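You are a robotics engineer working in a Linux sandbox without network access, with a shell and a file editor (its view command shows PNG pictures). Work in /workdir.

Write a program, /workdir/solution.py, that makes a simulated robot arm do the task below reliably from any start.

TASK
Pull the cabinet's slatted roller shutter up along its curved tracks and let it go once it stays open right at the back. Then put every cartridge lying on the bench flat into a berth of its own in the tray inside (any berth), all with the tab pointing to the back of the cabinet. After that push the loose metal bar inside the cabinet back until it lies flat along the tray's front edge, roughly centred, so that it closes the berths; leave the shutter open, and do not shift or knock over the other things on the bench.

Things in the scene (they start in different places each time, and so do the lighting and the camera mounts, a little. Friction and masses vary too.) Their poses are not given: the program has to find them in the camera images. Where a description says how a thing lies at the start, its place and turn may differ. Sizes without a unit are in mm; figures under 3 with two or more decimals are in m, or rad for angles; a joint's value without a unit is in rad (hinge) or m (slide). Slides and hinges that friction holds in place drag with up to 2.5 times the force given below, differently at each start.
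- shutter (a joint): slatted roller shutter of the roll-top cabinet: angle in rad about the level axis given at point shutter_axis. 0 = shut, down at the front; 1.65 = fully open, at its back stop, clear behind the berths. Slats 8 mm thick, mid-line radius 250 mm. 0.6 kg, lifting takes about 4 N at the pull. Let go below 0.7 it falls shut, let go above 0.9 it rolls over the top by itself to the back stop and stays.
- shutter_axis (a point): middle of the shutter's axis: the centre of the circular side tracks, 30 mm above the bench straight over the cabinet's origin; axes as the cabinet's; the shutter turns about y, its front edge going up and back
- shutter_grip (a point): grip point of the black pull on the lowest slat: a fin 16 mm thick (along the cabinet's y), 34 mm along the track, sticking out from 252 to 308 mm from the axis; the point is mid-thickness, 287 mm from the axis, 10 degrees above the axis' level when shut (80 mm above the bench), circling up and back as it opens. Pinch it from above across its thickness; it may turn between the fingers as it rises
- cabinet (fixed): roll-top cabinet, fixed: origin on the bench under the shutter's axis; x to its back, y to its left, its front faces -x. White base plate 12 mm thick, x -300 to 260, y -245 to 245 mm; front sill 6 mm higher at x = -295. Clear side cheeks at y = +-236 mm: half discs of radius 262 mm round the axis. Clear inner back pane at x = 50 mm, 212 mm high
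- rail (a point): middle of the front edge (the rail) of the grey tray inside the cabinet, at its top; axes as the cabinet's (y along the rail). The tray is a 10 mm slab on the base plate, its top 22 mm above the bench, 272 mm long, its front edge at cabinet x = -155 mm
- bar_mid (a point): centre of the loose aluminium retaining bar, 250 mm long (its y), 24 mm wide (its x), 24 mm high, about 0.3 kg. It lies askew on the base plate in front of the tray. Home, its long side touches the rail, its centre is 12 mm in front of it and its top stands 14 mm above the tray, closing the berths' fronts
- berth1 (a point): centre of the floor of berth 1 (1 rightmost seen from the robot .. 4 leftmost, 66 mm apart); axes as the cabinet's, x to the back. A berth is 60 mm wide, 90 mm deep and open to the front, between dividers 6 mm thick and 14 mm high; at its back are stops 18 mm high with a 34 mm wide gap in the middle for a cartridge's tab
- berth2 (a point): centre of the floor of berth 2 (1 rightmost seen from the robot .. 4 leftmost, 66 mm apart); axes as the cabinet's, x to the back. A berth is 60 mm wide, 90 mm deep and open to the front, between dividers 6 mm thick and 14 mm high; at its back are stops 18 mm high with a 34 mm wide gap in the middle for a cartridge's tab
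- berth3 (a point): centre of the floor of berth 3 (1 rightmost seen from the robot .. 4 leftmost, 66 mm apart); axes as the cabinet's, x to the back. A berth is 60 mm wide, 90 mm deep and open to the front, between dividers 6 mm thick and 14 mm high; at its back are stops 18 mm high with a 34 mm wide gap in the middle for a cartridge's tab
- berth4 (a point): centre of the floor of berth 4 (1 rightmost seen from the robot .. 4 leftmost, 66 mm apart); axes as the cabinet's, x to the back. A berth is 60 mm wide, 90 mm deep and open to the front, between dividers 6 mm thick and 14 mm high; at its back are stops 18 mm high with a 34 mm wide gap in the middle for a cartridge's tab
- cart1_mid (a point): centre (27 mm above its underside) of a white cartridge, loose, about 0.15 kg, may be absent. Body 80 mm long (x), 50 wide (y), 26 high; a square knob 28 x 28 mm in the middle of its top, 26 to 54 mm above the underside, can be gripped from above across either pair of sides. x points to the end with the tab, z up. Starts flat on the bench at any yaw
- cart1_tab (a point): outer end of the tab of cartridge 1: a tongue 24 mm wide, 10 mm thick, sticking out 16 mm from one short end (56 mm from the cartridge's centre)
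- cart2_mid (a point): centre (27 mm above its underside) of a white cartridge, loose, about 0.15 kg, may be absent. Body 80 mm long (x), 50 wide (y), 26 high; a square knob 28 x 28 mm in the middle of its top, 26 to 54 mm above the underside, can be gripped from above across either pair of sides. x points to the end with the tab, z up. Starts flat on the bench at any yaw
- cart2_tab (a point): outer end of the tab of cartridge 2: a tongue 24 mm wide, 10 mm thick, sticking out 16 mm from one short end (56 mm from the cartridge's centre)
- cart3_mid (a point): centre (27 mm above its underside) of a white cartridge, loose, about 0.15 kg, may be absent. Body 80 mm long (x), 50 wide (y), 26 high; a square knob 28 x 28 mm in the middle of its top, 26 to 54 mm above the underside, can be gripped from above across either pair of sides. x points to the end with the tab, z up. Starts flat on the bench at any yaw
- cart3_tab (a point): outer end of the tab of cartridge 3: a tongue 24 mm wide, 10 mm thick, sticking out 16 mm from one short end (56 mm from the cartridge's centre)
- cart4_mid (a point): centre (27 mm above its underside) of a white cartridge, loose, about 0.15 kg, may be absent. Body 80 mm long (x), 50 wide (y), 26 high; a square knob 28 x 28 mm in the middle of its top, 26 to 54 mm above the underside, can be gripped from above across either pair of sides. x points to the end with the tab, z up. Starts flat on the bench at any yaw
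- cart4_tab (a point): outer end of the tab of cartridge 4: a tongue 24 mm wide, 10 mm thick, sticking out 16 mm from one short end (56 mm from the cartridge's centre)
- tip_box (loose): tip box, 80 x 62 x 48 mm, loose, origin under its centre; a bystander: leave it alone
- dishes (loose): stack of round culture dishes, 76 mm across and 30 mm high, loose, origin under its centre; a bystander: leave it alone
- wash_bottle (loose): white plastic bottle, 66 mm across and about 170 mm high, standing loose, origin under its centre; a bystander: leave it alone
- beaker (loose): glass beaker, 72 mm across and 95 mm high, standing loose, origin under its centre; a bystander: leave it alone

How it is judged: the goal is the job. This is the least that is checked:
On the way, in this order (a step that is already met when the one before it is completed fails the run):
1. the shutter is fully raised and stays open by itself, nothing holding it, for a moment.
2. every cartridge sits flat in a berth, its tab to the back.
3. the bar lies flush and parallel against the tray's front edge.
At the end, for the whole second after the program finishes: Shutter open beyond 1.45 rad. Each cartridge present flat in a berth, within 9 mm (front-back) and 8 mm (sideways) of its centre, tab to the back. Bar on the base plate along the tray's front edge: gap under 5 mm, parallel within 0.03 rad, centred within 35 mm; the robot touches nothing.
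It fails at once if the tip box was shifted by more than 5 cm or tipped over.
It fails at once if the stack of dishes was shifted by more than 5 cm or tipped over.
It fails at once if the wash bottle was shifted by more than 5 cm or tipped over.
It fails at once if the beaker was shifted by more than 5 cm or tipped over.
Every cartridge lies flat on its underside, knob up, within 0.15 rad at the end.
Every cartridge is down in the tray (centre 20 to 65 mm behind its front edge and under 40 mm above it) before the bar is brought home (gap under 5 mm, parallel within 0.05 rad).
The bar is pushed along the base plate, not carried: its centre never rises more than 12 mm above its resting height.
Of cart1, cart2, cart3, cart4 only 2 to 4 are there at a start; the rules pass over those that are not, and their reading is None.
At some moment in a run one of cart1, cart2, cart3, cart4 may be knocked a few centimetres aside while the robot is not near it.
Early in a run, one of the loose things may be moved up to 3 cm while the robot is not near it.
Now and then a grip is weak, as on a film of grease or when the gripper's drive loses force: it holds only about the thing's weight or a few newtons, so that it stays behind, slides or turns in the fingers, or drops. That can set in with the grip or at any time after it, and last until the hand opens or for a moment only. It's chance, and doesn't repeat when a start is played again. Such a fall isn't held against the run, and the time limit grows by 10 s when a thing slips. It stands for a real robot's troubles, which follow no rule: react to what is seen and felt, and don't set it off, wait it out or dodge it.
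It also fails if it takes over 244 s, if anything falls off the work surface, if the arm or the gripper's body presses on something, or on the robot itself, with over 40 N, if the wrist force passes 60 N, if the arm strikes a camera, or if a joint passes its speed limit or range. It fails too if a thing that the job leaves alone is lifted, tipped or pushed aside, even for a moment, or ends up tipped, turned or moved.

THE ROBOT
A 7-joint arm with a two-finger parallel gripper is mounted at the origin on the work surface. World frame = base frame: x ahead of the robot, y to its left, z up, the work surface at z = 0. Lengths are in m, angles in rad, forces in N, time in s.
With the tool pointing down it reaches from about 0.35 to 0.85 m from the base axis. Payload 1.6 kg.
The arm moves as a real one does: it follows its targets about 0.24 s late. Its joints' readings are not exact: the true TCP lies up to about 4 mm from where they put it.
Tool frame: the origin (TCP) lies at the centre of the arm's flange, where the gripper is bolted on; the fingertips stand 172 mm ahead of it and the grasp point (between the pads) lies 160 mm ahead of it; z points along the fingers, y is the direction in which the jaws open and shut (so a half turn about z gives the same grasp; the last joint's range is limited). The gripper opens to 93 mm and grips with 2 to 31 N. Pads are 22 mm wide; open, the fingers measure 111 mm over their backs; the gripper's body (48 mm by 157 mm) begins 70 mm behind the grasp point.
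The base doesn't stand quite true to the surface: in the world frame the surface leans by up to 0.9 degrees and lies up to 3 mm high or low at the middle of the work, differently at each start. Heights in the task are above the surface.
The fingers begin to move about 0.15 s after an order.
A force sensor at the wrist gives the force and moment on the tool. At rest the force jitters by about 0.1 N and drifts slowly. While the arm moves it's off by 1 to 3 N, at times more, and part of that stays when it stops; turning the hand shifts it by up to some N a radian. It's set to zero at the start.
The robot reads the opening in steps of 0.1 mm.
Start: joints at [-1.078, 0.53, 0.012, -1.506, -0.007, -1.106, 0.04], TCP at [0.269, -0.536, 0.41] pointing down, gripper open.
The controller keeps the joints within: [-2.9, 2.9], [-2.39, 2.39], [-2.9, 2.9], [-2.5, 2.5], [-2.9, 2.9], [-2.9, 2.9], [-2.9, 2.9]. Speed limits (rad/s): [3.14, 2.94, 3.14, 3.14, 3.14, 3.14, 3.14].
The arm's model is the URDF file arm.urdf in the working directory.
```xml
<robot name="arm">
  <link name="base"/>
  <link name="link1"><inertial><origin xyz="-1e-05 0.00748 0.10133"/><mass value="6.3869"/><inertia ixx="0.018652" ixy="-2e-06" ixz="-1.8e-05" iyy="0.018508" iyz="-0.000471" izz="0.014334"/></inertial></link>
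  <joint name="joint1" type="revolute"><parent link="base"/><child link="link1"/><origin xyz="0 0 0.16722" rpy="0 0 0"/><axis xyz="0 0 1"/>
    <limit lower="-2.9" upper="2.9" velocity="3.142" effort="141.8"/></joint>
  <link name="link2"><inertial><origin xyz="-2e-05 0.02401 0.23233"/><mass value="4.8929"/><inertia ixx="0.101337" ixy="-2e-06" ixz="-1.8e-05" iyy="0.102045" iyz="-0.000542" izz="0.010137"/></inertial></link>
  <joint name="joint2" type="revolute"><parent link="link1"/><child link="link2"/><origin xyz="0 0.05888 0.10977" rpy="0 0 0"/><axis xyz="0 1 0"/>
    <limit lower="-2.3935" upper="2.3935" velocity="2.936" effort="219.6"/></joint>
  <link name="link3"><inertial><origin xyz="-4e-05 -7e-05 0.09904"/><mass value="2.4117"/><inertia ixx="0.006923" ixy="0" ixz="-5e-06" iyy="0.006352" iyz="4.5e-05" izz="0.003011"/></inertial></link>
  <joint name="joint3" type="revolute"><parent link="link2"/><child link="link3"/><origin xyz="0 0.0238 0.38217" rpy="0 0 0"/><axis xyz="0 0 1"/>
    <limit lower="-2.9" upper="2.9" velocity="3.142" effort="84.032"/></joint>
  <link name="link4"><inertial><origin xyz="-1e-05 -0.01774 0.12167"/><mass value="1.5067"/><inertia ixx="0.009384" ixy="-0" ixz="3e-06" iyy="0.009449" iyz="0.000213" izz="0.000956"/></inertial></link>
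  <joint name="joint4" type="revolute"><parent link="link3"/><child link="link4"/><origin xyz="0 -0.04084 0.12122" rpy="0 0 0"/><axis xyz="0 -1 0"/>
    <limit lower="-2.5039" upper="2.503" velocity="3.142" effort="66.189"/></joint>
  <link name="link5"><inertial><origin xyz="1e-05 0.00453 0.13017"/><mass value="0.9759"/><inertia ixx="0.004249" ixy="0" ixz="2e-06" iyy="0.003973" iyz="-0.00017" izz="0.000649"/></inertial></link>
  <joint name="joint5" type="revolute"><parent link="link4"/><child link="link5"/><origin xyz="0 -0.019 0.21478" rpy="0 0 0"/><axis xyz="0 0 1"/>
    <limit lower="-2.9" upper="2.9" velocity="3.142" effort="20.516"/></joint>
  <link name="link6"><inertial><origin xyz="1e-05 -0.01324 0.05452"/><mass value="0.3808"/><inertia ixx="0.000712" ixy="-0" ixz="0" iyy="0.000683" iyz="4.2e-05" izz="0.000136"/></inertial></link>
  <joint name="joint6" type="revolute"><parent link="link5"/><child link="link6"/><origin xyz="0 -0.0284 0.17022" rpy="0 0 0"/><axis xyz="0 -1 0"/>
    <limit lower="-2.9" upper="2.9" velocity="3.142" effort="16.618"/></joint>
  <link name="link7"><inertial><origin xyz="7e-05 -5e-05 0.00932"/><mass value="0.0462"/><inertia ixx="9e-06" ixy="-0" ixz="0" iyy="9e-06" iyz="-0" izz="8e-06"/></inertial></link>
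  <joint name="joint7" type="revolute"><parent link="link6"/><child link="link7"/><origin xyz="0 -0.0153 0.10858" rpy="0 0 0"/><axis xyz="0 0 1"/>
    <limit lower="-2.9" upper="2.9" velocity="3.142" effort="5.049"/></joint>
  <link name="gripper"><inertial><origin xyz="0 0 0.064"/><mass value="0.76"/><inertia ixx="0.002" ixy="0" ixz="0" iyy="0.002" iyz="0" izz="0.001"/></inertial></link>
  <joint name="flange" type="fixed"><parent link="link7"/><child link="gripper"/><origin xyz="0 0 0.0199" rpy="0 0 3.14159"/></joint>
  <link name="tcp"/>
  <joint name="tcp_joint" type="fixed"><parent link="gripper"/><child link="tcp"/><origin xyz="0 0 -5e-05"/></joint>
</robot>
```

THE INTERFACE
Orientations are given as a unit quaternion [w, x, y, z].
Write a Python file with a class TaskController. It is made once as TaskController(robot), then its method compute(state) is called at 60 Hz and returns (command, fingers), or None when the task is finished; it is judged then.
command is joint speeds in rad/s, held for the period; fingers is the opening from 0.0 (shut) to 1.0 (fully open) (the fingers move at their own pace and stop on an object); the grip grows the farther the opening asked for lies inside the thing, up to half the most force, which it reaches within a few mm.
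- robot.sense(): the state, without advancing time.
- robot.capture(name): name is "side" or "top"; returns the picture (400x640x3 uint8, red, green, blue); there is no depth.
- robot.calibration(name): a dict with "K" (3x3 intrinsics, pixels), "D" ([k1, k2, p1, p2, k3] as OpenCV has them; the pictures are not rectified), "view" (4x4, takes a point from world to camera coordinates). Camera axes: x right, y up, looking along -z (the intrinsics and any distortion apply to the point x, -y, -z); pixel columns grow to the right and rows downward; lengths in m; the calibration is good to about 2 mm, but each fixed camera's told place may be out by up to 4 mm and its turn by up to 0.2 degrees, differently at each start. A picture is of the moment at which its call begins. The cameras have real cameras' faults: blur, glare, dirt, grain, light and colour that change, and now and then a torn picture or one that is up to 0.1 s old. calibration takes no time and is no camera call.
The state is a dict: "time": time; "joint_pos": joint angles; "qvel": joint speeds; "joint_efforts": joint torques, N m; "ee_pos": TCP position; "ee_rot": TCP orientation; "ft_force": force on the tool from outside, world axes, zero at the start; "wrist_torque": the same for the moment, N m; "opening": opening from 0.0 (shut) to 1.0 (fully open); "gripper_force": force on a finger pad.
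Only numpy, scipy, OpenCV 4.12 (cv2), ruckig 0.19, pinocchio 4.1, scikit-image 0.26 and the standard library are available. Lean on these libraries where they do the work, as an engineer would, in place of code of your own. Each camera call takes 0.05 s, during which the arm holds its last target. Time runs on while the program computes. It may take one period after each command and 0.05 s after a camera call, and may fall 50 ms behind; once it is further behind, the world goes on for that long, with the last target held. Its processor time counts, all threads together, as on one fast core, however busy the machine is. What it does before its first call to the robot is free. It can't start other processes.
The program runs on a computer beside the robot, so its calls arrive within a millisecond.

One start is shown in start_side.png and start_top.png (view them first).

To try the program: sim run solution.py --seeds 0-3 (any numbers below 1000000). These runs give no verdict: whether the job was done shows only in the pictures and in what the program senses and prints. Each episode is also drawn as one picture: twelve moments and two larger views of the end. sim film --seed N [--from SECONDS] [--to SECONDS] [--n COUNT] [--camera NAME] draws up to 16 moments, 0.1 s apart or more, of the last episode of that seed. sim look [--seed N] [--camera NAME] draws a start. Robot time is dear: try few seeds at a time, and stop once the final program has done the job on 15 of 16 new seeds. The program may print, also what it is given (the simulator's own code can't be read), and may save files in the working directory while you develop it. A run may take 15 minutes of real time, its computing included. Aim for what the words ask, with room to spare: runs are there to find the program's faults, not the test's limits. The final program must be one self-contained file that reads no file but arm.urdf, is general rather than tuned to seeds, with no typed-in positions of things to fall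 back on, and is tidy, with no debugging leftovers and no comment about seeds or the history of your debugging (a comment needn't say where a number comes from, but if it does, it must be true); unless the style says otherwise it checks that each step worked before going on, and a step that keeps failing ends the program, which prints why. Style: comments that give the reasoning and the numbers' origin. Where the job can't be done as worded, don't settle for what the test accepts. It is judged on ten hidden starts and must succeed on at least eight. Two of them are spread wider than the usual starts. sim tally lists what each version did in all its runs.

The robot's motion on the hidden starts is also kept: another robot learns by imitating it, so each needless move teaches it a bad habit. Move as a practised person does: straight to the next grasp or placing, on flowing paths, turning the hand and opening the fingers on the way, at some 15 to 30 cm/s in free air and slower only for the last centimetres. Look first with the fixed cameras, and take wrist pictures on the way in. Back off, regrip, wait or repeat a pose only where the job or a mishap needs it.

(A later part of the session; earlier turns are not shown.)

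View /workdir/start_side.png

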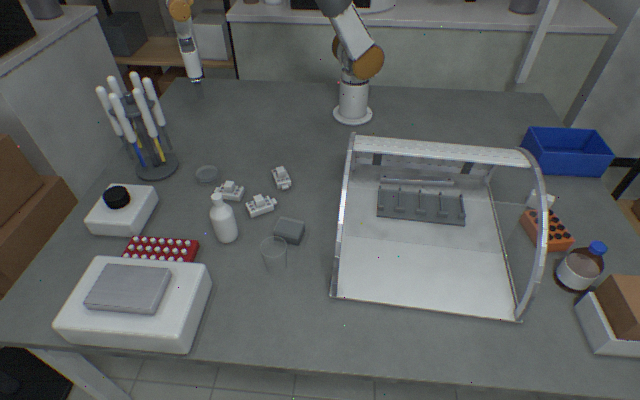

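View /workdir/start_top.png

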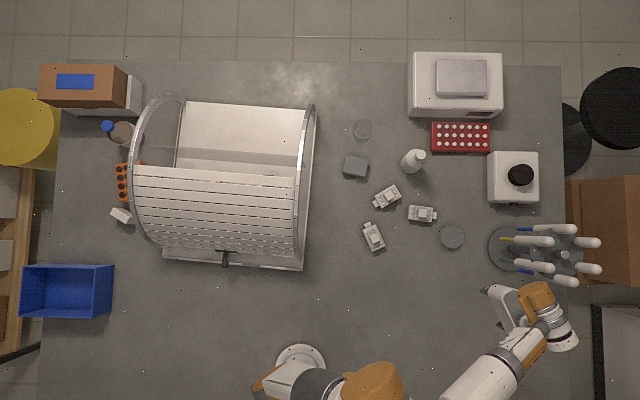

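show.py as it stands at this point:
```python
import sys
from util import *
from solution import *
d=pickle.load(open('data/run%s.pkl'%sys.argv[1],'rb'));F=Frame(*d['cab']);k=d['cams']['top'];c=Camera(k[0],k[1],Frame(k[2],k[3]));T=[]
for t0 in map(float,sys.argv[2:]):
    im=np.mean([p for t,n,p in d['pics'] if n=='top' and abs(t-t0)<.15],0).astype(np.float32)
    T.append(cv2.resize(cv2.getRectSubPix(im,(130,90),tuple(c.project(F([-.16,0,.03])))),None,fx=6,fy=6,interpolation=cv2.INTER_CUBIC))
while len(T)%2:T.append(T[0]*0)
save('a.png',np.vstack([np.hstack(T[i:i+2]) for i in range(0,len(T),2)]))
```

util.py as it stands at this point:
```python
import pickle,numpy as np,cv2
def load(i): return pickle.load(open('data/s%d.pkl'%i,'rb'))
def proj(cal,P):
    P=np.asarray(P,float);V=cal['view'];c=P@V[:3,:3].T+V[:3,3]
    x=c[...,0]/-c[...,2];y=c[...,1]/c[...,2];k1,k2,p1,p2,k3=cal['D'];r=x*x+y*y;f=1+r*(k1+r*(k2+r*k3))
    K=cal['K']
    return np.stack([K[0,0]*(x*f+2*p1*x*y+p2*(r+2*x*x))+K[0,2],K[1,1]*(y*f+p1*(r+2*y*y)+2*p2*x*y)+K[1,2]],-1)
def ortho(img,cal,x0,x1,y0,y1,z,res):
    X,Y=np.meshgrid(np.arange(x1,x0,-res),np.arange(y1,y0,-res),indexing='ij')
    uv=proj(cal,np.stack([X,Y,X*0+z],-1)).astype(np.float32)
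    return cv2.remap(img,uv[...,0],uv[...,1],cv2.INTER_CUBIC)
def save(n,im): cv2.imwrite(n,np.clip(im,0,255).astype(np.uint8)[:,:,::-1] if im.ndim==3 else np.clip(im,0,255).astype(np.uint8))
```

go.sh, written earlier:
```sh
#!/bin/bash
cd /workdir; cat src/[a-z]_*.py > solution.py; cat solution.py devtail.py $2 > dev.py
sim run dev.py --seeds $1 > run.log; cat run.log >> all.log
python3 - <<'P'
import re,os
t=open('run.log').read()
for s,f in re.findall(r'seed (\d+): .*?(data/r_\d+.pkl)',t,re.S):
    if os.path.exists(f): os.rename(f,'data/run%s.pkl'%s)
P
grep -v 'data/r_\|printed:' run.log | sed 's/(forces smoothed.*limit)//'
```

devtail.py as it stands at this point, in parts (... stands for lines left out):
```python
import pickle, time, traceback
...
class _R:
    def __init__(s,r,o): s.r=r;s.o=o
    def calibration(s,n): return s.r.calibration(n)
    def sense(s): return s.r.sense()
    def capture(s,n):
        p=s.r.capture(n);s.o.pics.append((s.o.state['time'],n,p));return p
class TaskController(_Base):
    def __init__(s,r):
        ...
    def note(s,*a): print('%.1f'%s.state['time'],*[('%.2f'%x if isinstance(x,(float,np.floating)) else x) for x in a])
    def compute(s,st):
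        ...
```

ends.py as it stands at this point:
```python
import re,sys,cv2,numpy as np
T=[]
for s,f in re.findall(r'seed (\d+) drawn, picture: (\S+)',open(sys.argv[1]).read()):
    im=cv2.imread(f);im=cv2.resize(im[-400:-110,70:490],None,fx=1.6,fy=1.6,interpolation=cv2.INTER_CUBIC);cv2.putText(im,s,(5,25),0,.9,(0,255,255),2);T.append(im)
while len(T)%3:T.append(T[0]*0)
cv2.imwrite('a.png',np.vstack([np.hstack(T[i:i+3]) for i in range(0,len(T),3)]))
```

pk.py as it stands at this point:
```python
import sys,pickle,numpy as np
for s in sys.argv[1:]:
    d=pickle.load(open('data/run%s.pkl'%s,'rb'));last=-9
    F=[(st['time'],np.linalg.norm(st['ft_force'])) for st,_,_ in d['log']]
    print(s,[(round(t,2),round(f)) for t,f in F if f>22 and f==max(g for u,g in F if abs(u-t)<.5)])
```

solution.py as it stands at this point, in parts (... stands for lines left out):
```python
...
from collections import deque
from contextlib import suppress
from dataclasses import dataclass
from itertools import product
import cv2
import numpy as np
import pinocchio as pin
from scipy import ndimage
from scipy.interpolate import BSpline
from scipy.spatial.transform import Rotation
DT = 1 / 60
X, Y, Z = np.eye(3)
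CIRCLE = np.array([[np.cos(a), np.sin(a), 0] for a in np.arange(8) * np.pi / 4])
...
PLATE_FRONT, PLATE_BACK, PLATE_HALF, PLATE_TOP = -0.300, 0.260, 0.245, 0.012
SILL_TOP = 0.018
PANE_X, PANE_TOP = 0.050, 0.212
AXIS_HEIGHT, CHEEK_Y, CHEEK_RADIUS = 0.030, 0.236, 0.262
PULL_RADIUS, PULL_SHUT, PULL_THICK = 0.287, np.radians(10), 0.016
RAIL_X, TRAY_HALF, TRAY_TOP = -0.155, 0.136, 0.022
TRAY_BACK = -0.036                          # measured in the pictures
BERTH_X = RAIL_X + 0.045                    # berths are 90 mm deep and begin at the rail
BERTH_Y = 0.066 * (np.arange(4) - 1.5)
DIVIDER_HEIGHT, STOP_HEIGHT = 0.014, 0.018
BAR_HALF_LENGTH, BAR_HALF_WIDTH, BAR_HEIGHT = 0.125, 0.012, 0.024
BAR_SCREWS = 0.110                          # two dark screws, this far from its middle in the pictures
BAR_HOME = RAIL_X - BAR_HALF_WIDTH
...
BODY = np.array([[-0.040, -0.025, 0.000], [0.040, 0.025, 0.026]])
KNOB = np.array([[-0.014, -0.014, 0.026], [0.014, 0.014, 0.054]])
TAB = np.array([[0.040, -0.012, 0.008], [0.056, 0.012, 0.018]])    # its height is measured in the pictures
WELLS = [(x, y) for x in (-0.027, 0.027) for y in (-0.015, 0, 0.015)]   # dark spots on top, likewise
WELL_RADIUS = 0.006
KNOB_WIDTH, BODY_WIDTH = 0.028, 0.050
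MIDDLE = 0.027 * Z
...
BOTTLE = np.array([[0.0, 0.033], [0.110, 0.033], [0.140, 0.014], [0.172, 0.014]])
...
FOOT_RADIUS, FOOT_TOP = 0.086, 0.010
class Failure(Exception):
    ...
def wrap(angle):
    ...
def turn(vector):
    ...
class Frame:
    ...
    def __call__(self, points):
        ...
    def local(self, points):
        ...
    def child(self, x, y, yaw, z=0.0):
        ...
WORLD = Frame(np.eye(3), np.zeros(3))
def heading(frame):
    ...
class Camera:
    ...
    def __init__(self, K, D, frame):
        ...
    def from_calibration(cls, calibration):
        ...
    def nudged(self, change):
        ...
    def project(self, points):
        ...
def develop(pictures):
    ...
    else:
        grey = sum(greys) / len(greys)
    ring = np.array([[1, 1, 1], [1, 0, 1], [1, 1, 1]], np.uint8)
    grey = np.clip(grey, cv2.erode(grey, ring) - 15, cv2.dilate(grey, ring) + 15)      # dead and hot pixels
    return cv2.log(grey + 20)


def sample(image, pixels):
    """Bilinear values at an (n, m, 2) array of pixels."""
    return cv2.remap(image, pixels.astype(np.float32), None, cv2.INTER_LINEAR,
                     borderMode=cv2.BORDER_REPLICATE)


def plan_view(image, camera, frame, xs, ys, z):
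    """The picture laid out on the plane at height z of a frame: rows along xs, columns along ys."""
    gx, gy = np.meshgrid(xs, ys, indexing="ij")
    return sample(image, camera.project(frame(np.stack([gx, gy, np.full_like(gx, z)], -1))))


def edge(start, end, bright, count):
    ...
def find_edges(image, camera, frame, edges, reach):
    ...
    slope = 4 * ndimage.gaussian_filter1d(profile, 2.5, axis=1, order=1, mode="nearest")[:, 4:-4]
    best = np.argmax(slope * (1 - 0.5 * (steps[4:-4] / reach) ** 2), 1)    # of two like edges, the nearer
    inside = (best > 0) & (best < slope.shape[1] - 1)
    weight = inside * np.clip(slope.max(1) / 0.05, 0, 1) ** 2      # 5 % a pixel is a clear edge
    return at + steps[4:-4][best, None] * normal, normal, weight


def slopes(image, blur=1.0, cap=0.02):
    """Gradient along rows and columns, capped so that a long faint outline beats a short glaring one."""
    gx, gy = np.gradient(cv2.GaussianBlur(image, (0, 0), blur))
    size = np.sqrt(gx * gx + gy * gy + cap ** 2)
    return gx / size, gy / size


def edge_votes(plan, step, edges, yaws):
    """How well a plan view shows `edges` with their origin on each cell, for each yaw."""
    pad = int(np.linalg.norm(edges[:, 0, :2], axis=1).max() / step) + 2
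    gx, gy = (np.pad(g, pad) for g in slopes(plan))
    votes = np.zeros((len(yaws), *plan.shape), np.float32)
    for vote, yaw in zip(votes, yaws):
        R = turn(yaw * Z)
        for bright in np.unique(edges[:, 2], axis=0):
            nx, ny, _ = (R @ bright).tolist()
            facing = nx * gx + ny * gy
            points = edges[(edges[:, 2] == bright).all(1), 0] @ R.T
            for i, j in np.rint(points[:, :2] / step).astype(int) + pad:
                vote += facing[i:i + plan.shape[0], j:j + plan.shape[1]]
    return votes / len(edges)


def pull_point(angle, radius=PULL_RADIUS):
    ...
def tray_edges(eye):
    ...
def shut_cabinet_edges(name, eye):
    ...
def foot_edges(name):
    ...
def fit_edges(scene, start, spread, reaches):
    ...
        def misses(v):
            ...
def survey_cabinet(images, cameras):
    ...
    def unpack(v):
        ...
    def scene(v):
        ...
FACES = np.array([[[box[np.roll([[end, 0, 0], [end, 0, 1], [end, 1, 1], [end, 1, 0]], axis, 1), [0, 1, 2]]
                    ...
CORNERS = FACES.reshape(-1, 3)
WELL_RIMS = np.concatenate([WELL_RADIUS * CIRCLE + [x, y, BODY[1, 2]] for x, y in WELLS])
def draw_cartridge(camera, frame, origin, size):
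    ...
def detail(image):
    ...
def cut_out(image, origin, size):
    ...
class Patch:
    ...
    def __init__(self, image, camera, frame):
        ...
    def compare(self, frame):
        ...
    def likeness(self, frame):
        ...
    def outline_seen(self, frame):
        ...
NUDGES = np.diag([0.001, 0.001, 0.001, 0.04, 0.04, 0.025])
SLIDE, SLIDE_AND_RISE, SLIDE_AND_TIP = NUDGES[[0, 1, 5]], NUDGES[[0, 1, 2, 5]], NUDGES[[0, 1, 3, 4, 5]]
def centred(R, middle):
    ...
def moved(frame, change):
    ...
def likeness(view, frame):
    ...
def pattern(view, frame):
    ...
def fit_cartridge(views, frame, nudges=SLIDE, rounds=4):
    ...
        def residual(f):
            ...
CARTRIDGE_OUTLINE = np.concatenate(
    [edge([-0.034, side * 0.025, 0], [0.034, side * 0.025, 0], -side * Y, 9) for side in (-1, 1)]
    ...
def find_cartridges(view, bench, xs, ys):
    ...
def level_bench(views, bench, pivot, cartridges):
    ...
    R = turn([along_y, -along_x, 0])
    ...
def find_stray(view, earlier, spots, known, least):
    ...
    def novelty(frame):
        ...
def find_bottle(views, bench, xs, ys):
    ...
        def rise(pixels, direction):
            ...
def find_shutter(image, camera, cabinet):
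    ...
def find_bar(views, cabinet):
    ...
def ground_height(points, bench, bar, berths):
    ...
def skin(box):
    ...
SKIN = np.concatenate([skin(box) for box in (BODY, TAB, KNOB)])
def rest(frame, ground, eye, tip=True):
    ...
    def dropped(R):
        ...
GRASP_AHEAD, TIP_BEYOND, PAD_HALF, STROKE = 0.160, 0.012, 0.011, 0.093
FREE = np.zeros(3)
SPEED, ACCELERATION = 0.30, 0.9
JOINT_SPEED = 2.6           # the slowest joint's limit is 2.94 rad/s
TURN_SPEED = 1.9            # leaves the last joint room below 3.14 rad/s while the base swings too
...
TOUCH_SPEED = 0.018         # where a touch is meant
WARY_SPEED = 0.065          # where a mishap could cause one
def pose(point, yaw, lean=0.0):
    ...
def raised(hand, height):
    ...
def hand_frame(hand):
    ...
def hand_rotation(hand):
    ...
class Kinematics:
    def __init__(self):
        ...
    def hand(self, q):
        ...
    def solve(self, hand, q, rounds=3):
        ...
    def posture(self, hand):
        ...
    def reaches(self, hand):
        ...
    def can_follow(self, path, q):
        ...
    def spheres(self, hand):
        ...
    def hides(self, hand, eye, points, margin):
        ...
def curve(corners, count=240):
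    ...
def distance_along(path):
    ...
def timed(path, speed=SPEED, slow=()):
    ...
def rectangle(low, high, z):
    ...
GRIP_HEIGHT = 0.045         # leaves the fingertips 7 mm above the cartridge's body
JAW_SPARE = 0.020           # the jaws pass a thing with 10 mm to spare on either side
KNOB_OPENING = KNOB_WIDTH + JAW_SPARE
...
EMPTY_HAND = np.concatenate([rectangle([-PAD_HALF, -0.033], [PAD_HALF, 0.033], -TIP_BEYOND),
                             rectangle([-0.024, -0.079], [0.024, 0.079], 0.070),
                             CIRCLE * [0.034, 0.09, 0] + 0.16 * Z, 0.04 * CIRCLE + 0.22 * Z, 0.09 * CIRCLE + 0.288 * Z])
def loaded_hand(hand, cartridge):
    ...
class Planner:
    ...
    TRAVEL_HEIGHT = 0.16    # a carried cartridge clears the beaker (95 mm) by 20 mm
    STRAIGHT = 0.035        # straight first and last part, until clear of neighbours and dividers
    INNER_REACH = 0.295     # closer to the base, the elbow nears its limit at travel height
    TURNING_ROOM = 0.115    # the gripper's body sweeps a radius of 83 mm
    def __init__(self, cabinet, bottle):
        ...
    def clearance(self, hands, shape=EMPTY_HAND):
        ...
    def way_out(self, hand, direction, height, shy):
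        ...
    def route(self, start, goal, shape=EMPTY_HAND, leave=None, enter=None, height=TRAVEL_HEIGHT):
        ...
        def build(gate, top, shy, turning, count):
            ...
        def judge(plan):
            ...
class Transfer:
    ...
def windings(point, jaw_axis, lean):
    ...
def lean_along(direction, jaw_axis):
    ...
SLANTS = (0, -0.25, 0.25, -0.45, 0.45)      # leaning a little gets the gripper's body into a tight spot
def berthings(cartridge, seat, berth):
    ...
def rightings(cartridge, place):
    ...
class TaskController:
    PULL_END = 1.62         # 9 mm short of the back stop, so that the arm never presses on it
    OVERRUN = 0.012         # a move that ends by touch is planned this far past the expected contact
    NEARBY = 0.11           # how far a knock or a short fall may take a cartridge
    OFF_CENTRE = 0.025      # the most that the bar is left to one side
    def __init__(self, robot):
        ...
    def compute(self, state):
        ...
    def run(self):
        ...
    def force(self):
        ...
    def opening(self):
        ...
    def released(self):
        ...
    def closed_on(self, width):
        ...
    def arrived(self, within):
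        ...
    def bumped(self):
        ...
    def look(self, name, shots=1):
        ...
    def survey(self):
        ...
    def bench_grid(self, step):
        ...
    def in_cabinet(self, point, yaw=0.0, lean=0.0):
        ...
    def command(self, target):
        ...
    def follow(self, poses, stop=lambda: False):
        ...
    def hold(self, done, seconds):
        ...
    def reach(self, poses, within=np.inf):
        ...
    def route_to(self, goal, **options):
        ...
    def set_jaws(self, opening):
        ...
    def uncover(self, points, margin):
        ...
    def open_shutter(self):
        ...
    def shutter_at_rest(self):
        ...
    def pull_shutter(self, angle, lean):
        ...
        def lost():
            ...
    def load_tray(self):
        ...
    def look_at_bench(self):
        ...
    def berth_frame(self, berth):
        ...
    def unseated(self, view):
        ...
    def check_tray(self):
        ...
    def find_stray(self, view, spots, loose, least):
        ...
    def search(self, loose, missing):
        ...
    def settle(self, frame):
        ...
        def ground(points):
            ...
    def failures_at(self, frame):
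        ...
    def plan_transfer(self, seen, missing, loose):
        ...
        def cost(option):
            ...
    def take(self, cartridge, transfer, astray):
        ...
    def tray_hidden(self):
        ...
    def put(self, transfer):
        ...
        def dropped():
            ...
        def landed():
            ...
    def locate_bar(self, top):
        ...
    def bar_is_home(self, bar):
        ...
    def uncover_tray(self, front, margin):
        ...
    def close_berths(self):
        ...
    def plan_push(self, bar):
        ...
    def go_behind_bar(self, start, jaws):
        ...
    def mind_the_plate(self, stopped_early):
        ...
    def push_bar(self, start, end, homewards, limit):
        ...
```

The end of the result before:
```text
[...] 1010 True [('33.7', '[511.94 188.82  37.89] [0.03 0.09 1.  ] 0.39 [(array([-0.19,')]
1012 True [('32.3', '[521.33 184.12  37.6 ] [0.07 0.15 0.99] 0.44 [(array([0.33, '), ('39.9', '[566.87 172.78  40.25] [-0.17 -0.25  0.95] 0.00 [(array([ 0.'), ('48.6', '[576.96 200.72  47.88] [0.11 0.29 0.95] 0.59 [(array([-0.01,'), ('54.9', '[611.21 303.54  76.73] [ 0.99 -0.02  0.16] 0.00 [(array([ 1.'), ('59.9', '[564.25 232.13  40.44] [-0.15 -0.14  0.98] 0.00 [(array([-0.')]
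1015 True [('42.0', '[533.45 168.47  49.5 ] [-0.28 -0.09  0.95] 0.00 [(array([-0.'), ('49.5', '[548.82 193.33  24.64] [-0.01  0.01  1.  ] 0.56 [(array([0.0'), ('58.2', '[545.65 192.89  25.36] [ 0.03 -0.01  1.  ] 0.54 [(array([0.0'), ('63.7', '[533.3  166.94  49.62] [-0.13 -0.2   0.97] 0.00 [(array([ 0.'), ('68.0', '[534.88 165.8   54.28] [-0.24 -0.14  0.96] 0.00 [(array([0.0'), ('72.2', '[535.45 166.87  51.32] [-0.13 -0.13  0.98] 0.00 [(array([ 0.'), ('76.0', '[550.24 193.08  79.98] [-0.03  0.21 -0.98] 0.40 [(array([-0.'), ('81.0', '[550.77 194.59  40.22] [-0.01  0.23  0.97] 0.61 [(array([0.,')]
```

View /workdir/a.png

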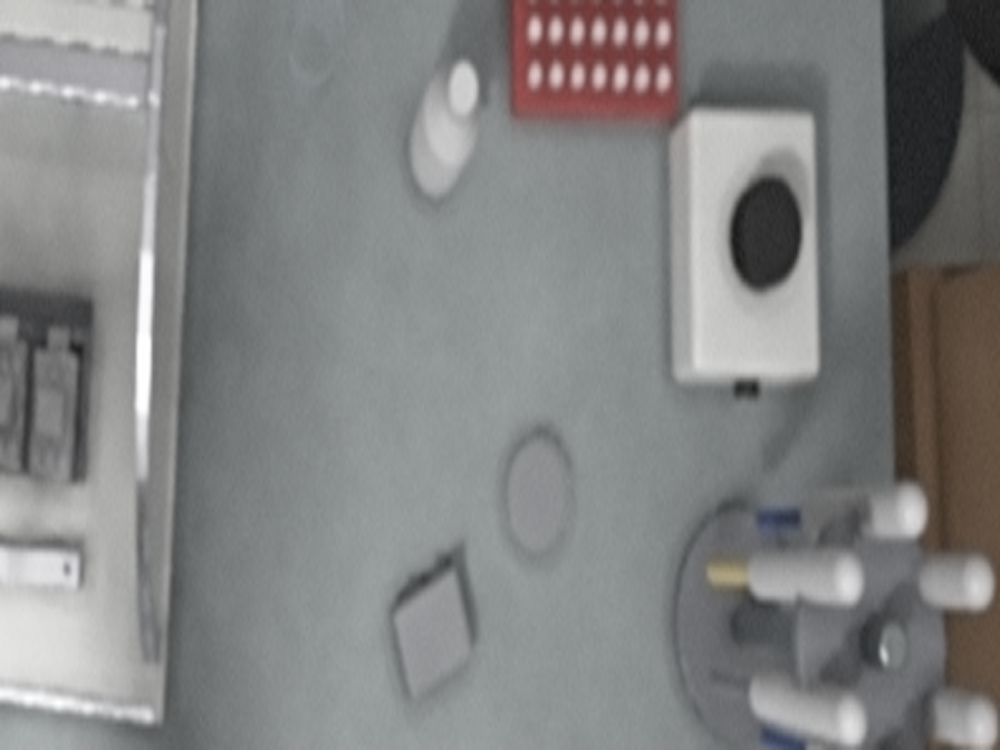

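```bash
cd /workdir && sed -i "s/p=s.r.capture(n);s.o.pics.append((s.o.state\['time'\],n,p));return p/p=s.r.capture(n);(n=='top' or len(s.o.pics)<6) and s.o.pics.append((s.o.state['time'],n,p));return p/" devtail.py
cat > inject6.py <<'P'

_D=TaskController
class TaskController(_D):
    def settle(s,f):
        f=super().settle(f)
        if abs(s.cabinet.local(f.p)[1])<.2: raise Failure('recorded')
        return f
P
mkdir -p keep; cp data/run{1010,1012,16,18,19,23}.pkl keep/
./go.sh 1007,1008,1015 inject6.py | grep 'seed\|settle\|The \|A c' | cut -c1-250; cp data/run{1007,1008,1015}.pkl keep/
```

```text
seed 1007: ran (27.28 s, 0.42 s of it while the program computed)
seed 1008: ran (25.54 s, 0.82 s of it while the program computed)
    The cartridge in berth 2 is not seated.
    23.8 settle [529.1  172.81  28.93] [0.06 0.13 0.99] 0.49 [(array([0.01, 0.05, 1.  ]), 0.47), (array([ 0.01, -0.  ,  1.  ]), 0.44), (array([ 0.03, -0.  ,  1.  ]), 0.45), (array([0.03, 0.21, 0.98]), 0.46), (array([0.01, 0.26, 0.97]), 0.43)]
seed 1015: ran (44.27 s, 0.75 s of it while the program computed)
    The cartridge in berth 2 is not seated.
    42.2 settle [533.83 167.41  51.04] [-0.29 -0.11  0.95] 0.00 [(array([ 0.01, -0.07,  1.  ]), 0.0), (array([ 0.  , -0.28,  0.96]), 0.0), (array([ 0.  , -0.26,  0.97]), 0.0), (array([-0.13,  0.15,  0.98]), 0.0), (array([ 0.  , -0.93,  0.38]), 0.0)]
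seed 1007 drawn, picture: /workdir/pics/film_109_1007.png
seed 1008 drawn, picture: /workdir/pics/film_109_1008.png
seed 1015 drawn, picture: /workdir/pics/film_109_1015.png
```

```bash
cd /workdir && python3 show.py 1015 34.7 42.2; cp a.png b.png; python3 show.py 1008 23.8; cp a.png c.png;python3 show.py 1010 33.7; python3 -c "
import cv2,numpy as np
a,b,c=[cv2.imread(n+'.png') for n in 'abc'];cv2.imwrite('a.png',np.vstack([b,np.hstack([c[:,:780],a[:,:780]])]))"; grep -A60 'seed 1015:' run.log | grep berth
```

View /workdir/a.png

```text
    18.6 berth 3 -3.95 -0.60 -0.00 0.35 0.25
    26.7 berth 2 -2.85 -1.50 -0.02 0.44 0.33
    26.7 berth 3 -4.02 -0.96 0.00 0.39 0.28
    34.7 berth 1 -0.44 -0.47 0.01 0.51 0.38
    34.7 berth 2 -3.01 -1.75 -0.02 0.47 0.37
    34.7 berth 3 -4.05 -0.82 0.00 0.39 0.29
    41.1 berth 0 -4.70 -1.15 -0.00 0.51 0.35
    41.1 berth 1 -1.12 1.31 -0.03 0.23 0.17
    41.1 berth 2 -3.46 -3.15 0.00 0.35 0.22
    41.1 berth 3 -3.85 -0.92 0.00 0.41 0.31
    42.2 berth 0 -4.77 -0.80 -0.02 0.43 0.31
    42.2 berth 1 -1.19 1.18 -0.03 0.19 0.14
    42.2 berth 2 -3.02 -3.15 -0.00 0.29 0.20
    42.2 berth 3 -4.07 -1.34 -0.00 0.38 0.28
    42.2 berth 0 -4.63 -0.85 -0.01 0.45 0.33
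    42.2 berth 1 -1.48 1.28 -0.03 0.19 0.15
    42.2 berth 2 -3.03 -2.90 -0.00 0.31 0.22
    42.2 berth 3 -4.40 -1.33 -0.01 0.39 0.28
    The cartridge in berth 2 is not seated.
```

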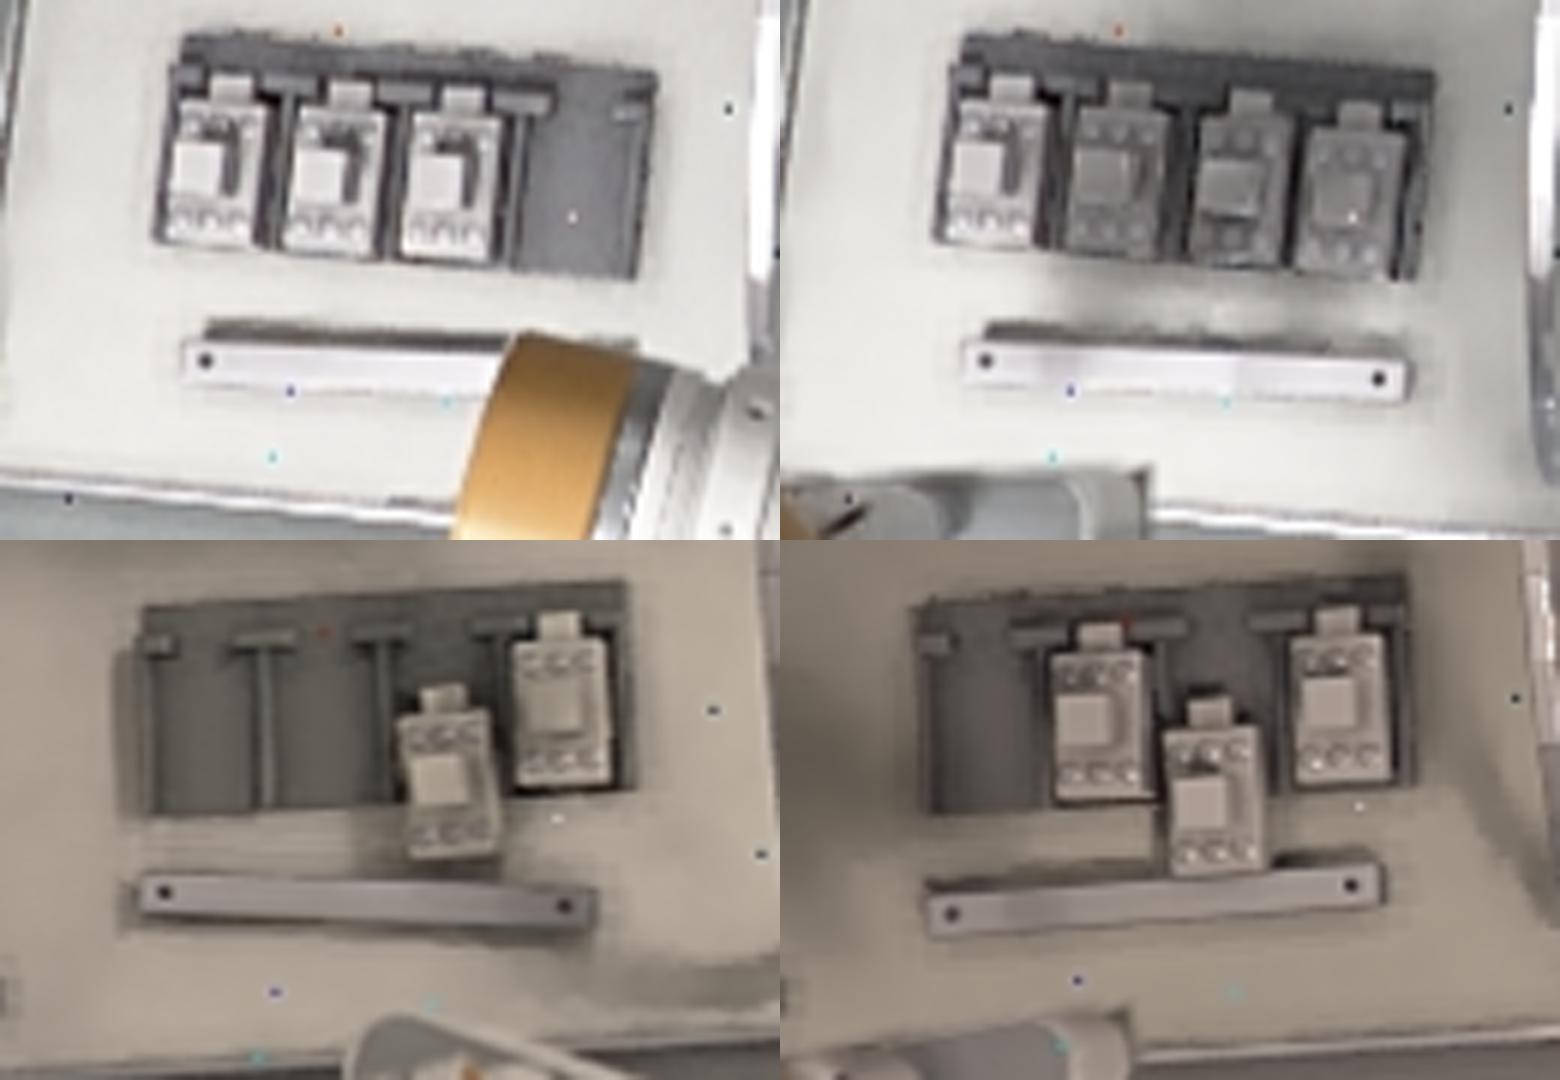

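```bash
cd /workdir && grep -n 'def slopes' -A10 solution.py; grep -n 'def edge(' -A8 solution.py;  grep -n 'def edge_votes' -A24 solution.py; grep -n 'def plan_view' -A8 solution.py; grep -n 'def sample' -A8 solution.py; grep -n '^BODY\|^TAB\|^KNOB\|^MIDDLE' solution.py
cat > ds.py <<'P'
import re,os
from util import *
from solution import *
t=open('all.log').read();last={}
for b in re.split(r'(?=seed \d+: )',t)[1:]: last[re.match(r'seed (\d+)',b)[1]]=b
D=[]
for s,b in last.items():
    f='data/run%s.pkl'%s
    try:d=pickle.load(open(f,'rb'))
    except Exception: continue
    rows=re.findall(r'([\d.]+) berth (\d) (\S+) (\S+) (\S+) (\S+)',b)
    ts=sorted({t for t,n,p in d['pics'] if n=='top'})
    for t0 in sorted({r[0] for r in rows}):
        tt=min(ts,key=lambda t:abs(t-float(t0)))
        if abs(tt-float(t0))>.06: continue
        ps=[p for t,n,p in d['pics'] if n=='top' and t==tt][-2:]
        D.append((s,float(t0),develop(ps),d['cab'],d['cams']['top'],sorted({int(r[1]) for r in rows if r[0]==t0})))
print(len(D),len({d[0] for d in D}))
for i in range(0,len(D),50): pickle.dump(D[i:i+50],open('keep/ds%d.pkl'%(i//50),'wb'))
P
python3 ds.py
```

```text
172:def slopes(image, blur=1.0, cap=0.02):
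173-    """Gradient along rows and columns, capped so that a long faint outline beats a short glaring one."""
174-    gx, gy = np.gradient(cv2.GaussianBlur(image, (0, 0), blur))
175-    size = np.sqrt(gx * gx + gy * gy + cap ** 2)
176-    return gx / size, gy / size
177-
178-
179-def edge_votes(plan, step, edges, yaws):
180-    """How well a plan view shows `edges` with their origin on each cell, for each yaw."""
181-    pad = int(np.linalg.norm(edges[:, 0, :2], axis=1).max() / step) + 2
182-    gx, gy = (np.pad(g, pad) for g in slopes(plan))
148:def edge(start, end, bright, count):
149-    """Points along a straight edge, as rows of (point, tangent, direction of the brighter side)."""
150-    along = np.subtract(end, start)
151-    return np.array([(p, along / np.linalg.norm(along), bright) for p in np.linspace(start, end, count)])
152-
153-
154-def find_edges(image, camera, frame, edges, reach):
155-    """Look across each edge point, `reach` pixels either way, for the steepest rise towards its
156-    bright side. Returns the pixels found, the edges' normals and a weight from 0 to 1."""
179:def edge_votes(plan, step, edges, yaws):
180-    """How well a plan view shows `edges` with their origin on each cell, for each yaw."""
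181-    pad = int(np.linalg.norm(edges[:, 0, :2], axis=1).max() / step) + 2
182-    gx, gy = (np.pad(g, pad) for g in slopes(plan))
183-    votes = np.zeros((len(yaws), *plan.shape), np.float32)
184-    for vote, yaw in zip(votes, yaws):
185-        R = turn(yaw * Z)
186-        for bright in np.unique(edges[:, 2], axis=0):
187-            nx, ny, _ = (R @ bright).tolist()
188-            facing = nx * gx + ny * gy
189-            points = edges[(edges[:, 2] == bright).all(1), 0] @ R.T
190-            for i, j in np.rint(points[:, :2] / step).astype(int) + pad:
191-                vote += facing[i:i + plan.shape[0], j:j + plan.shape[1]]
192-    return votes / len(edges)
193-
194-
195-def pull_point(angle, radius=PULL_RADIUS):
196-    """Point of the pull's mid-line, in the cabinet's frame, at a given opening of the shutter."""
197-    return np.array([-radius * np.cos(PULL_SHUT + angle), 0, AXIS_HEIGHT + radius * np.sin(PULL_SHUT + angle)])
198-
199-
200-def tray_edges(eye):
201-    """Outline of the dark tray on the white plate, from an eye behind it (in the cabinet's frame). An edge
202-    whose wall faces the eye shows at the wall's foot, the others at its top."""
203-    parts = [edge([TRAY_BACK, -0.125, PLATE_TOP], [TRAY_BACK, 0.125, PLATE_TOP], X, 16)]
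142:def plan_view(image, camera, frame, xs, ys, z):
143-    """The picture laid out on the plane at height z of a frame: rows along xs, columns along ys."""
144-    gx, gy = np.meshgrid(xs, ys, indexing="ij")
145-    return sample(image, camera.project(frame(np.stack([gx, gy, np.full_like(gx, z)], -1))))
146-
147-
148-def edge(start, end, bright, count):
149-    """Points along a straight edge, as rows of (point, tangent, direction of the brighter side)."""
150-    along = np.subtract(end, start)
136:def sample(image, pixels):
137-    """Bilinear values at an (n, m, 2) array of pixels."""
138-    return cv2.remap(image, pixels.astype(np.float32), None, cv2.INTER_LINEAR,
139-                     borderMode=cv2.BORDER_REPLICATE)
140-
141-
142-def plan_view(image, camera, frame, xs, ys, z):
143-    """The picture laid out on the plane at height z of a frame: rows along xs, columns along ys."""
144-    gx, gy = np.meshgrid(xs, ys, indexing="ij")
40:BODY = np.array([[-0.040, -0.025, 0.000], [0.040, 0.025, 0.026]])
41:KNOB = np.array([[-0.014, -0.014, 0.026], [0.014, 0.014, 0.054]])
42:TAB = np.array([[0.040, -0.012, 0.008], [0.056, 0.012, 0.018]])    # its height is measured in the pictures
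45:KNOB_WIDTH, BODY_WIDTH = 0.028, 0.050
46:MIDDLE = 0.027 * Z
740:KNOB_OPENING = KNOB_WIDTH + JAW_SPARE
66 16
```

```bash
cd /workdir && cat > t_seat.py <<'P'
import glob,time
from util import *
from solution import *
D=sum([pickle.load(open(f,'rb')) for f in sorted(glob.glob('keep/ds*.pkl'))],[])
def rim(view,f):
    g=np.arange(-32,33)*.002
    return edge_votes(plan_view(*view,f,g,g,BODY[1,2]),.002,CARTRIDGE_OUTLINE,[0])[0,31:34,31:34].max()
P=[];N=[]
rng=np.random.default_rng(0)
for s,t,im,cab,k,bs in D:
    F=Frame(*cab);v=(im,Camera(k[0],k[1],Frame(k[2],k[3])))
    for b in range(4):
        seat=F.child(BERTH_X,BERTH_Y[b],0,TRAY_TOP)
        def ev(seat):
            f=fit_cartridge([v],seat);x,y,_=seat.local(f.p)*1e3;r=f.child(0,0,np.pi)
            return np.round([x,y,likeness(v,f),likeness(v,r),rim(v,f),rim(v,r)],2)
        e=ev(seat)
        if b in bs:
            P.append((e[4],s,t,b,e))
            for dx,dy in [(.012,0),(.016,0),(.02,0),(.025,0),(.032,0),(.04,0),(-.013,0),(-.02,0),(0,.012),(0,-.012),(0,.02)]:
                e=ev(seat.child(dx,dy,0))
                if -8<e[0]<6.5 and abs(e[1])<6.5:N.append((e[4],s,t,b,(dx,dy),e))
        else:N.append((e[4],s,t,b,'empty',e))
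print(len(P),len(N),np.percentile([p[0] for p in P],[25,50,75]))
for p in sorted(P,key=lambda p:p[0])[:32]:print(*p)
print()
for p in sorted(N,key=lambda p:-p[0])[:22]:print(*p)
print()
for p in sorted(N,key=lambda p:-p[-1][2])[:12]:print(*p)
P
python3 t_seat.py
```

```text
162 1790 [0.94 0.97 0.98]
-0.0 1015 42.2 1 [-1.11  1.28  0.19  0.15 -0.   -0.11]
0.07 1015 41.1 1 [-1.12  1.31  0.23  0.17  0.07 -0.12]
0.26 1012 45.8 2 [4.76 1.72 0.08 0.12 0.26 0.34]
0.28 1012 26.7 1 [ 2.65 -0.86  0.    0.    0.28  0.26]
0.29 1012 54.9 2 [5.01 2.22 0.09 0.08 0.29 0.28]
0.33 1008 18.0 1 [ 0.73 -2.2   0.06  0.    0.33  0.28]
0.34 1012 37.1 2 [3.37 2.75 0.18 0.13 0.34 0.25]
0.35 1010 32.6 1 [-1.4   1.08  0.11  0.1   0.35  0.38]
0.35 1010 33.7 1 [-1.3   1.08  0.1   0.09  0.35  0.4 ]
0.41 1012 65.2 2 [0.08 0.05 0.27 0.28 0.41 0.51]
0.47 23 37.0 1 [-6.53  0.05  0.17  0.1   0.47  0.22]
0.57 1012 37.1 1 [-1.21 -0.57  0.17  0.1   0.57  0.31]
0.59 1012 45.8 1 [-1.68  1.8   0.02  0.02  0.59  0.59]
0.78 1012 54.9 1 [-0.49 -0.77  0.3   0.19  0.78  0.56]
0.82 20 36.1 0 [-0.82  0.88  0.45  0.26  0.82  0.57]
0.85 1012 37.1 0 [ 0.01 -0.42  0.45  0.27  0.85  0.62]
0.87 17 28.9 2 [-4.61 -0.85  0.39  0.3   0.87  0.62]
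0.87 17 36.7 2 [-4.65 -1.39  0.42  0.32  0.87  0.62]
0.88 17 42.9 2 [-4.58 -1.55  0.43  0.34  0.88  0.63]
0.89 17 36.7 1 [-4.62 -1.    0.44  0.33  0.89  0.63]
0.89 18 48.8 3 [-4.75 -1.77  0.37  0.24  0.89  0.61]
0.89 1015 41.1 2 [-3.46 -3.15  0.35  0.22  0.89  0.64]
0.89 1015 42.2 0 [-4.67 -0.76  0.45  0.32  0.89  0.64]
0.9 18 68.3 3 [-4.29 -2.21  0.38  0.27  0.9   0.7 ]
0.91 18 62.2 3 [-4.91 -1.81  0.37  0.25  0.91  0.61]
0.91 1015 41.1 3 [-3.85 -0.92  0.41  0.31  0.91  0.63]
0.92 17 42.9 1 [-4.71 -1.3   0.46  0.35  0.92  0.68]
0.92 23 78.1 3 [-0.39 -1.8   0.44  0.27  0.92  0.68]
0.92 1015 18.6 3 [-3.95 -0.6   0.35  0.25  0.92  0.65]
0.92 1015 26.7 3 [-4.02 -0.96  0.39  0.28  0.92  0.66]
0.92 1015 34.7 3 [-4.05 -0.82  0.39  0.29  0.92  0.66]
0.92 1015 42.2 3 [-4.36 -1.36  0.39  0.27  0.92  0.67]

0.97 12 31.3 1 (-0.013, 0) [5.74 0.95 0.54 0.43 0.97 0.71]
0.97 12 33.7 1 (-0.013, 0) [5.53 0.89 0.49 0.39 0.97 0.67]
0.97 19 34.4 0 (-0.013, 0) [ 6.37 -2.32  0.39  0.34  0.97  0.71]
0.97 23 37.0 1 (0, -0.012) [-6.91  5.27  0.56  0.35  0.97  0.69]
0.96 12 25.0 1 (-0.013, 0) [6.29 0.31 0.5  0.35 0.96 0.66]
0.96 1010 41.0 1 (-0.013, 0) [ 6.43 -1.63  0.38  0.31  0.96  0.71]
0.95 15 34.1 1 (0.012, 0) [-5.6  -3.1   0.48  0.21  0.95  0.57]
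0.95 20 36.1 1 (0.012, 0) [-7.15  0.25  0.47  0.26  0.95  0.61]
0.95 23 37.0 1 (-0.013, 0) [ 5.08 -2.51  0.27  0.15  0.95  0.69]
0.94 12 17.4 2 (0.012, 0) [-6.67 -0.88  0.53  0.28  0.94  0.54]
0.94 14 23.7 1 (0.012, 0) [-6.35 -0.79  0.51  0.23  0.94  0.53]
0.94 20 29.3 1 (0.012, 0) [-6.95  0.11  0.46  0.25  0.94  0.54]
0.94 20 42.6 1 (0.012, 0) [-6.71 -0.37  0.46  0.2   0.94  0.58]
0.93 1007 25.9 1 (-0.013, 0) [ 6.09 -4.59  0.43  0.29  0.93  0.58]
0.92 12 25.0 2 (0.012, 0) [-6.69 -1.25  0.49  0.29  0.92  0.57]
0.92 12 31.3 2 (0.012, 0) [-6.33 -1.24  0.46  0.27  0.92  0.55]
0.92 12 33.7 2 (0.012, 0) [-6.38 -1.25  0.45  0.23  0.92  0.56]
0.91 14 26.1 1 (0.012, 0) [-5.75 -0.53  0.47  0.18  0.91  0.52]
0.9 14 18.2 1 (0.012, 0) [-5.9  -0.27  0.48  0.22  0.9   0.52]
0.9 15 34.1 1 (0.016, 0) [-6.41 -3.1   0.37  0.18  0.9   0.57]
0.86 15 34.1 1 (0, -0.012) [-2.52  2.22  0.    0.    0.86  0.62]
0.86 1015 41.1 1 (0, -0.012) [1.82 4.29 0.38 0.34 0.86 0.46]

0.97 23 37.0 1 (0, -0.012) [-6.91  5.27  0.56  0.35  0.97  0.69]
0.97 12 31.3 1 (-0.013, 0) [5.74 0.95 0.54 0.43 0.97 0.71]
0.94 12 17.4 2 (0.012, 0) [-6.67 -0.88  0.53  0.28  0.94  0.54]
0.94 14 23.7 1 (0.012, 0) [-6.35 -0.79  0.51  0.23  0.94  0.53]
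0.96 12 25.0 1 (-0.013, 0) [6.29 0.31 0.5  0.35 0.96 0.66]
0.92 12 25.0 2 (0.012, 0) [-6.69 -1.25  0.49  0.29  0.92  0.57]
0.97 12 33.7 1 (-0.013, 0) [5.53 0.89 0.49 0.39 0.97 0.67]
0.9 14 18.2 1 (0.012, 0) [-5.9  -0.27  0.48  0.22  0.9   0.52]
0.95 15 34.1 1 (0.012, 0) [-5.6  -3.1   0.48  0.21  0.95  0.57]
0.91 14 26.1 1 (0.012, 0) [-5.75 -0.53  0.47  0.18  0.91  0.52]
0.95 20 36.1 1 (0.012, 0) [-7.15  0.25  0.47  0.26  0.95  0.61]
0.92 12 31.3 2 (0.012, 0) [-6.33 -1.24  0.46  0.27  0.92  0.55]
```

```bash
cd /workdir && cat > t_seat.py <<'P'
import glob,time
from util import *
from solution import *
np.set_printoptions(precision=2,suppress=True,linewidth=200)
D=sum([pickle.load(open(f,'rb')) for f in sorted(glob.glob('keep/ds*.pkl'))],[])
d=pickle.load(open('keep/run1012.pkl','rb'))
for t0 in (39.9,48.6,59.9):
    D.append(('x1012',t0,develop([p for t,n,p in d['pics'] if n=='top' and abs(t-t0)<.1]),d['cab'],d['cams']['top'],[0,1,2]))
P=[];N=[]
g=np.arange(-36,37)*.002
def ev(v,seat):
    V=edge_votes(plan_view(*v,seat,g,g,BODY[1,2]),.002,CARTRIDGE_OUTLINE,[0,np.pi])[:,29:44,29:44]
    k,i,j=np.unravel_index(V.argmax(),V.shape)
    f=fit_cartridge([v],seat.child(g[29+i],g[29+j],k*np.pi));x,y,_=seat.local(f.p)*1e3
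    h=fit_cartridge([v],f,SLIDE_AND_TIP,6)
    return np.round([V.max(),k,g[29+i]*1e3,g[29+j]*1e3,x,y,likeness(v,f),*(seat.R.T@h.R)[2,:2],likeness(v,h)],2)
for s,t,im,cab,k,bs in D:
    F=Frame(*cab);v=(im,Camera(k[0],k[1],Frame(k[2],k[3])))
    for b in range(4):
        e=ev(v,F.child(BERTH_X,BERTH_Y[b],0,TRAY_TOP))
        (P if b in bs else N).append((s,t,b,e))
for p in sorted(P,key=lambda p:p[3][0])[:20]:print(*p)
print('empty')
for p in sorted(N,key=lambda p:-p[3][0])[:5]:print(*p)
G=[p for p in P if p[3][0]>.75]
for c in (4,5,7,8):
    print(c,np.percentile([p[3][c] for p in G],[5,50,95]))
    for p in sorted(G,key=lambda p:-abs(p[3][c]))[:5]:print(*p)
print([p for p in P if p[1]==48.6])
P
time python3 t_seat.py
```

```text
1012 45.8 2 [ 0.31  1.    2.    2.    2.5   2.37  0.13  0.01 -0.11  0.14]
1012 54.9 2 [ 0.32  0.   12.    6.    8.27  3.01  0.1  -0.12 -0.16  0.1 ]
1012 37.1 2 [ 0.37  0.   -4.    0.   -3.51 -0.5   0.1  -0.06 -0.02  0.  ]
1010 33.7 1 [ 0.48  1.   -6.    6.   -6.18  2.91  0.1   0.07 -0.18  0.13]
1010 32.6 1 [ 0.49  1.   -8.    6.   -6.17  3.31  0.1   0.17 -0.15  0.13]
1012 26.7 1 [  0.53   1.    -2.   -14.    -2.29 -15.92   0.13   0.08   0.05   0.16]
1008 18.0 1 [  0.53   0.   -10.    -2.   -10.24  -2.69   0.09  -0.15   0.12   0.13]
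1012 65.2 2 [ 0.54  0.   12.   10.   11.03  9.55  0.23 -0.3  -0.01  0.28]
1012 37.1 1 [ 0.57  0.   -4.    0.   -3.56 -0.58  0.19  0.03  0.22  0.22]
1012 45.8 1 [ 0.59  0.    0.    4.   -1.26  7.54  0.21  0.11 -0.24  0.25]
1012 54.9 1 [ 0.78  0.   -2.    0.   -0.5  -0.91  0.29  0.11  0.05  0.29]
20 36.1 0 [ 0.81  0.    0.   -2.   -0.73  0.94  0.46  0.02  0.14  0.5 ]
1012 37.1 0 [ 0.85  0.    0.    0.    0.01 -0.42  0.45  0.05  0.08  0.49]
17 28.9 2 [ 0.86  0.   -2.   -2.   -4.73 -1.04  0.39 -0.02 -0.01  0.39]
17 36.7 2 [ 0.86  0.   -2.   -2.   -4.75 -1.42  0.42 -0.06 -0.01  0.42]
17 42.9 2 [ 0.88  0.   -2.   -2.   -4.69 -1.47  0.43 -0.15 -0.01  0.44]
1015 42.2 0 [ 0.89  0.   -4.    0.   -4.79 -0.74  0.45  0.07  0.18  0.5 ]
1015 41.1 2 [ 0.9   0.   -2.   -4.   -3.36 -3.06  0.35 -0.    0.02  0.34]
1015 42.2 1 [ 0.9   0.   -2.   -8.   -1.63 -6.77  0.47  0.01  0.03  0.47]
1015 42.2 3 [ 0.9   0.   -4.   -2.   -4.72 -1.42  0.39 -0.08 -0.07  0.39]
empty
14 26.1 2 [ 0.72  0.    0.   -6.   -2.72 -7.9   0.   -0.19 -0.09  0.  ]
23 19.1 2 [ 0.72  0.   -2.   -4.   -0.05 -7.06  0.17  0.02  0.3   0.23]
14 23.7 2 [ 0.71  0.   -4.   -6.   -3.73 -7.69  0.   -0.18 -0.07  0.  ]
1008 18.0 3 [ 0.7   0.   -2.   -4.   -5.54 -0.33  0.   -0.22  0.07  0.  ]
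12 33.7 3 [ 0.69  0.    0.   -6.   -2.89 -7.52  0.   -0.15 -0.21  0.  ]
4 [-5.4  -2.3   0.24]
23 37.0 1 [ 0.98  0.   -8.   -6.   -7.73 -6.62  0.58  0.01 -0.02  0.59]
12 25.0 1 [ 0.97  0.   -6.    0.   -6.66  0.39  0.49  0.    0.14  0.55]
17 42.9 0 [ 0.95  0.   -6.   -2.   -6.49 -1.61  0.47 -0.03  0.08  0.49]
1007 25.9 1 [ 0.93  0.   -4.   -4.   -6.2  -4.66  0.44  0.08  0.06  0.49]
12 31.3 1 [ 0.97  0.   -4.   -2.   -6.03  0.73  0.56 -0.07  0.11  0.6 ]
5 [-2.75 -1.04  0.48]
x1012 48.6 1 [ 0.98  0.    0.   10.    1.34 10.57  0.5   0.07  0.31  0.65]
1015 42.2 1 [ 0.9   0.   -2.   -8.   -1.63 -6.77  0.47  0.01  0.03  0.47]
1015 41.1 1 [ 0.96  0.   -4.   -8.   -3.4  -6.74  0.5   0.    0.01  0.49]
23 37.0 1 [ 0.98  0.   -8.   -6.   -7.73 -6.62  0.58  0.01 -0.02  0.59]
1007 25.9 1 [ 0.93  0.   -4.   -4.   -6.2  -4.66  0.44  0.08  0.06  0.49]
7 [-0.06  0.01  0.07]
17 42.9 2 [ 0.88  0.   -2.   -2.   -4.69 -1.47  0.43 -0.15 -0.01  0.44]
1012 54.9 1 [ 0.78  0.   -2.    0.   -0.5  -0.91  0.29  0.11  0.05  0.29]
1015 26.7 3 [ 0.93  0.   -4.   -2.   -4.86 -1.09  0.39 -0.11 -0.06  0.42]
1015 34.7 3 [ 0.93  0.   -4.   -2.   -4.79 -0.93  0.4  -0.1  -0.07  0.42]
1015 18.6 3 [ 0.93  0.   -4.   -2.   -5.02 -0.8   0.36 -0.09 -0.06  0.37]
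8 [-0.06  0.04  0.18]
x1012 48.6 1 [ 0.98  0.    0.   10.    1.34 10.57  0.5   0.07  0.31  0.65]
18 70.6 2 [ 0.98  0.   -4.    0.   -4.58 -0.32  0.5   0.02  0.25  0.59]
18 68.3 2 [ 0.97  0.   -4.   -2.   -4.87 -0.58  0.53  0.02  0.24  0.63]
12 31.3 2 [ 0.99  0.    0.   -2.    0.37 -1.2   0.56  0.04  0.21  0.67]
12 33.7 2 [ 0.99  0.    0.   -2.    0.1  -1.33  0.51  0.04  0.21  0.62]
[('x1012', 48.6, 0, array([ 0.99,  0.  ,  0.  ,  0.  ,  0.04, -1.04,  0.54,  0.01,  0.06,  0.56])), ('x1012', 48.6, 1, array([ 0.98,  0.  ,  0.  , 10.  ,  1.34, 10.57,  0.5 ,  0.07,  0.31,  0.65])), ('x1012', 48.6, 2, array([ 0.97,  0.  , -2.  ,  0.  , -3.44,  1.66,  0.33,  0.02, -0.06,  0.34]))]

real	0m11.658s
user	0m11.542s
sys	0m0.290s
```

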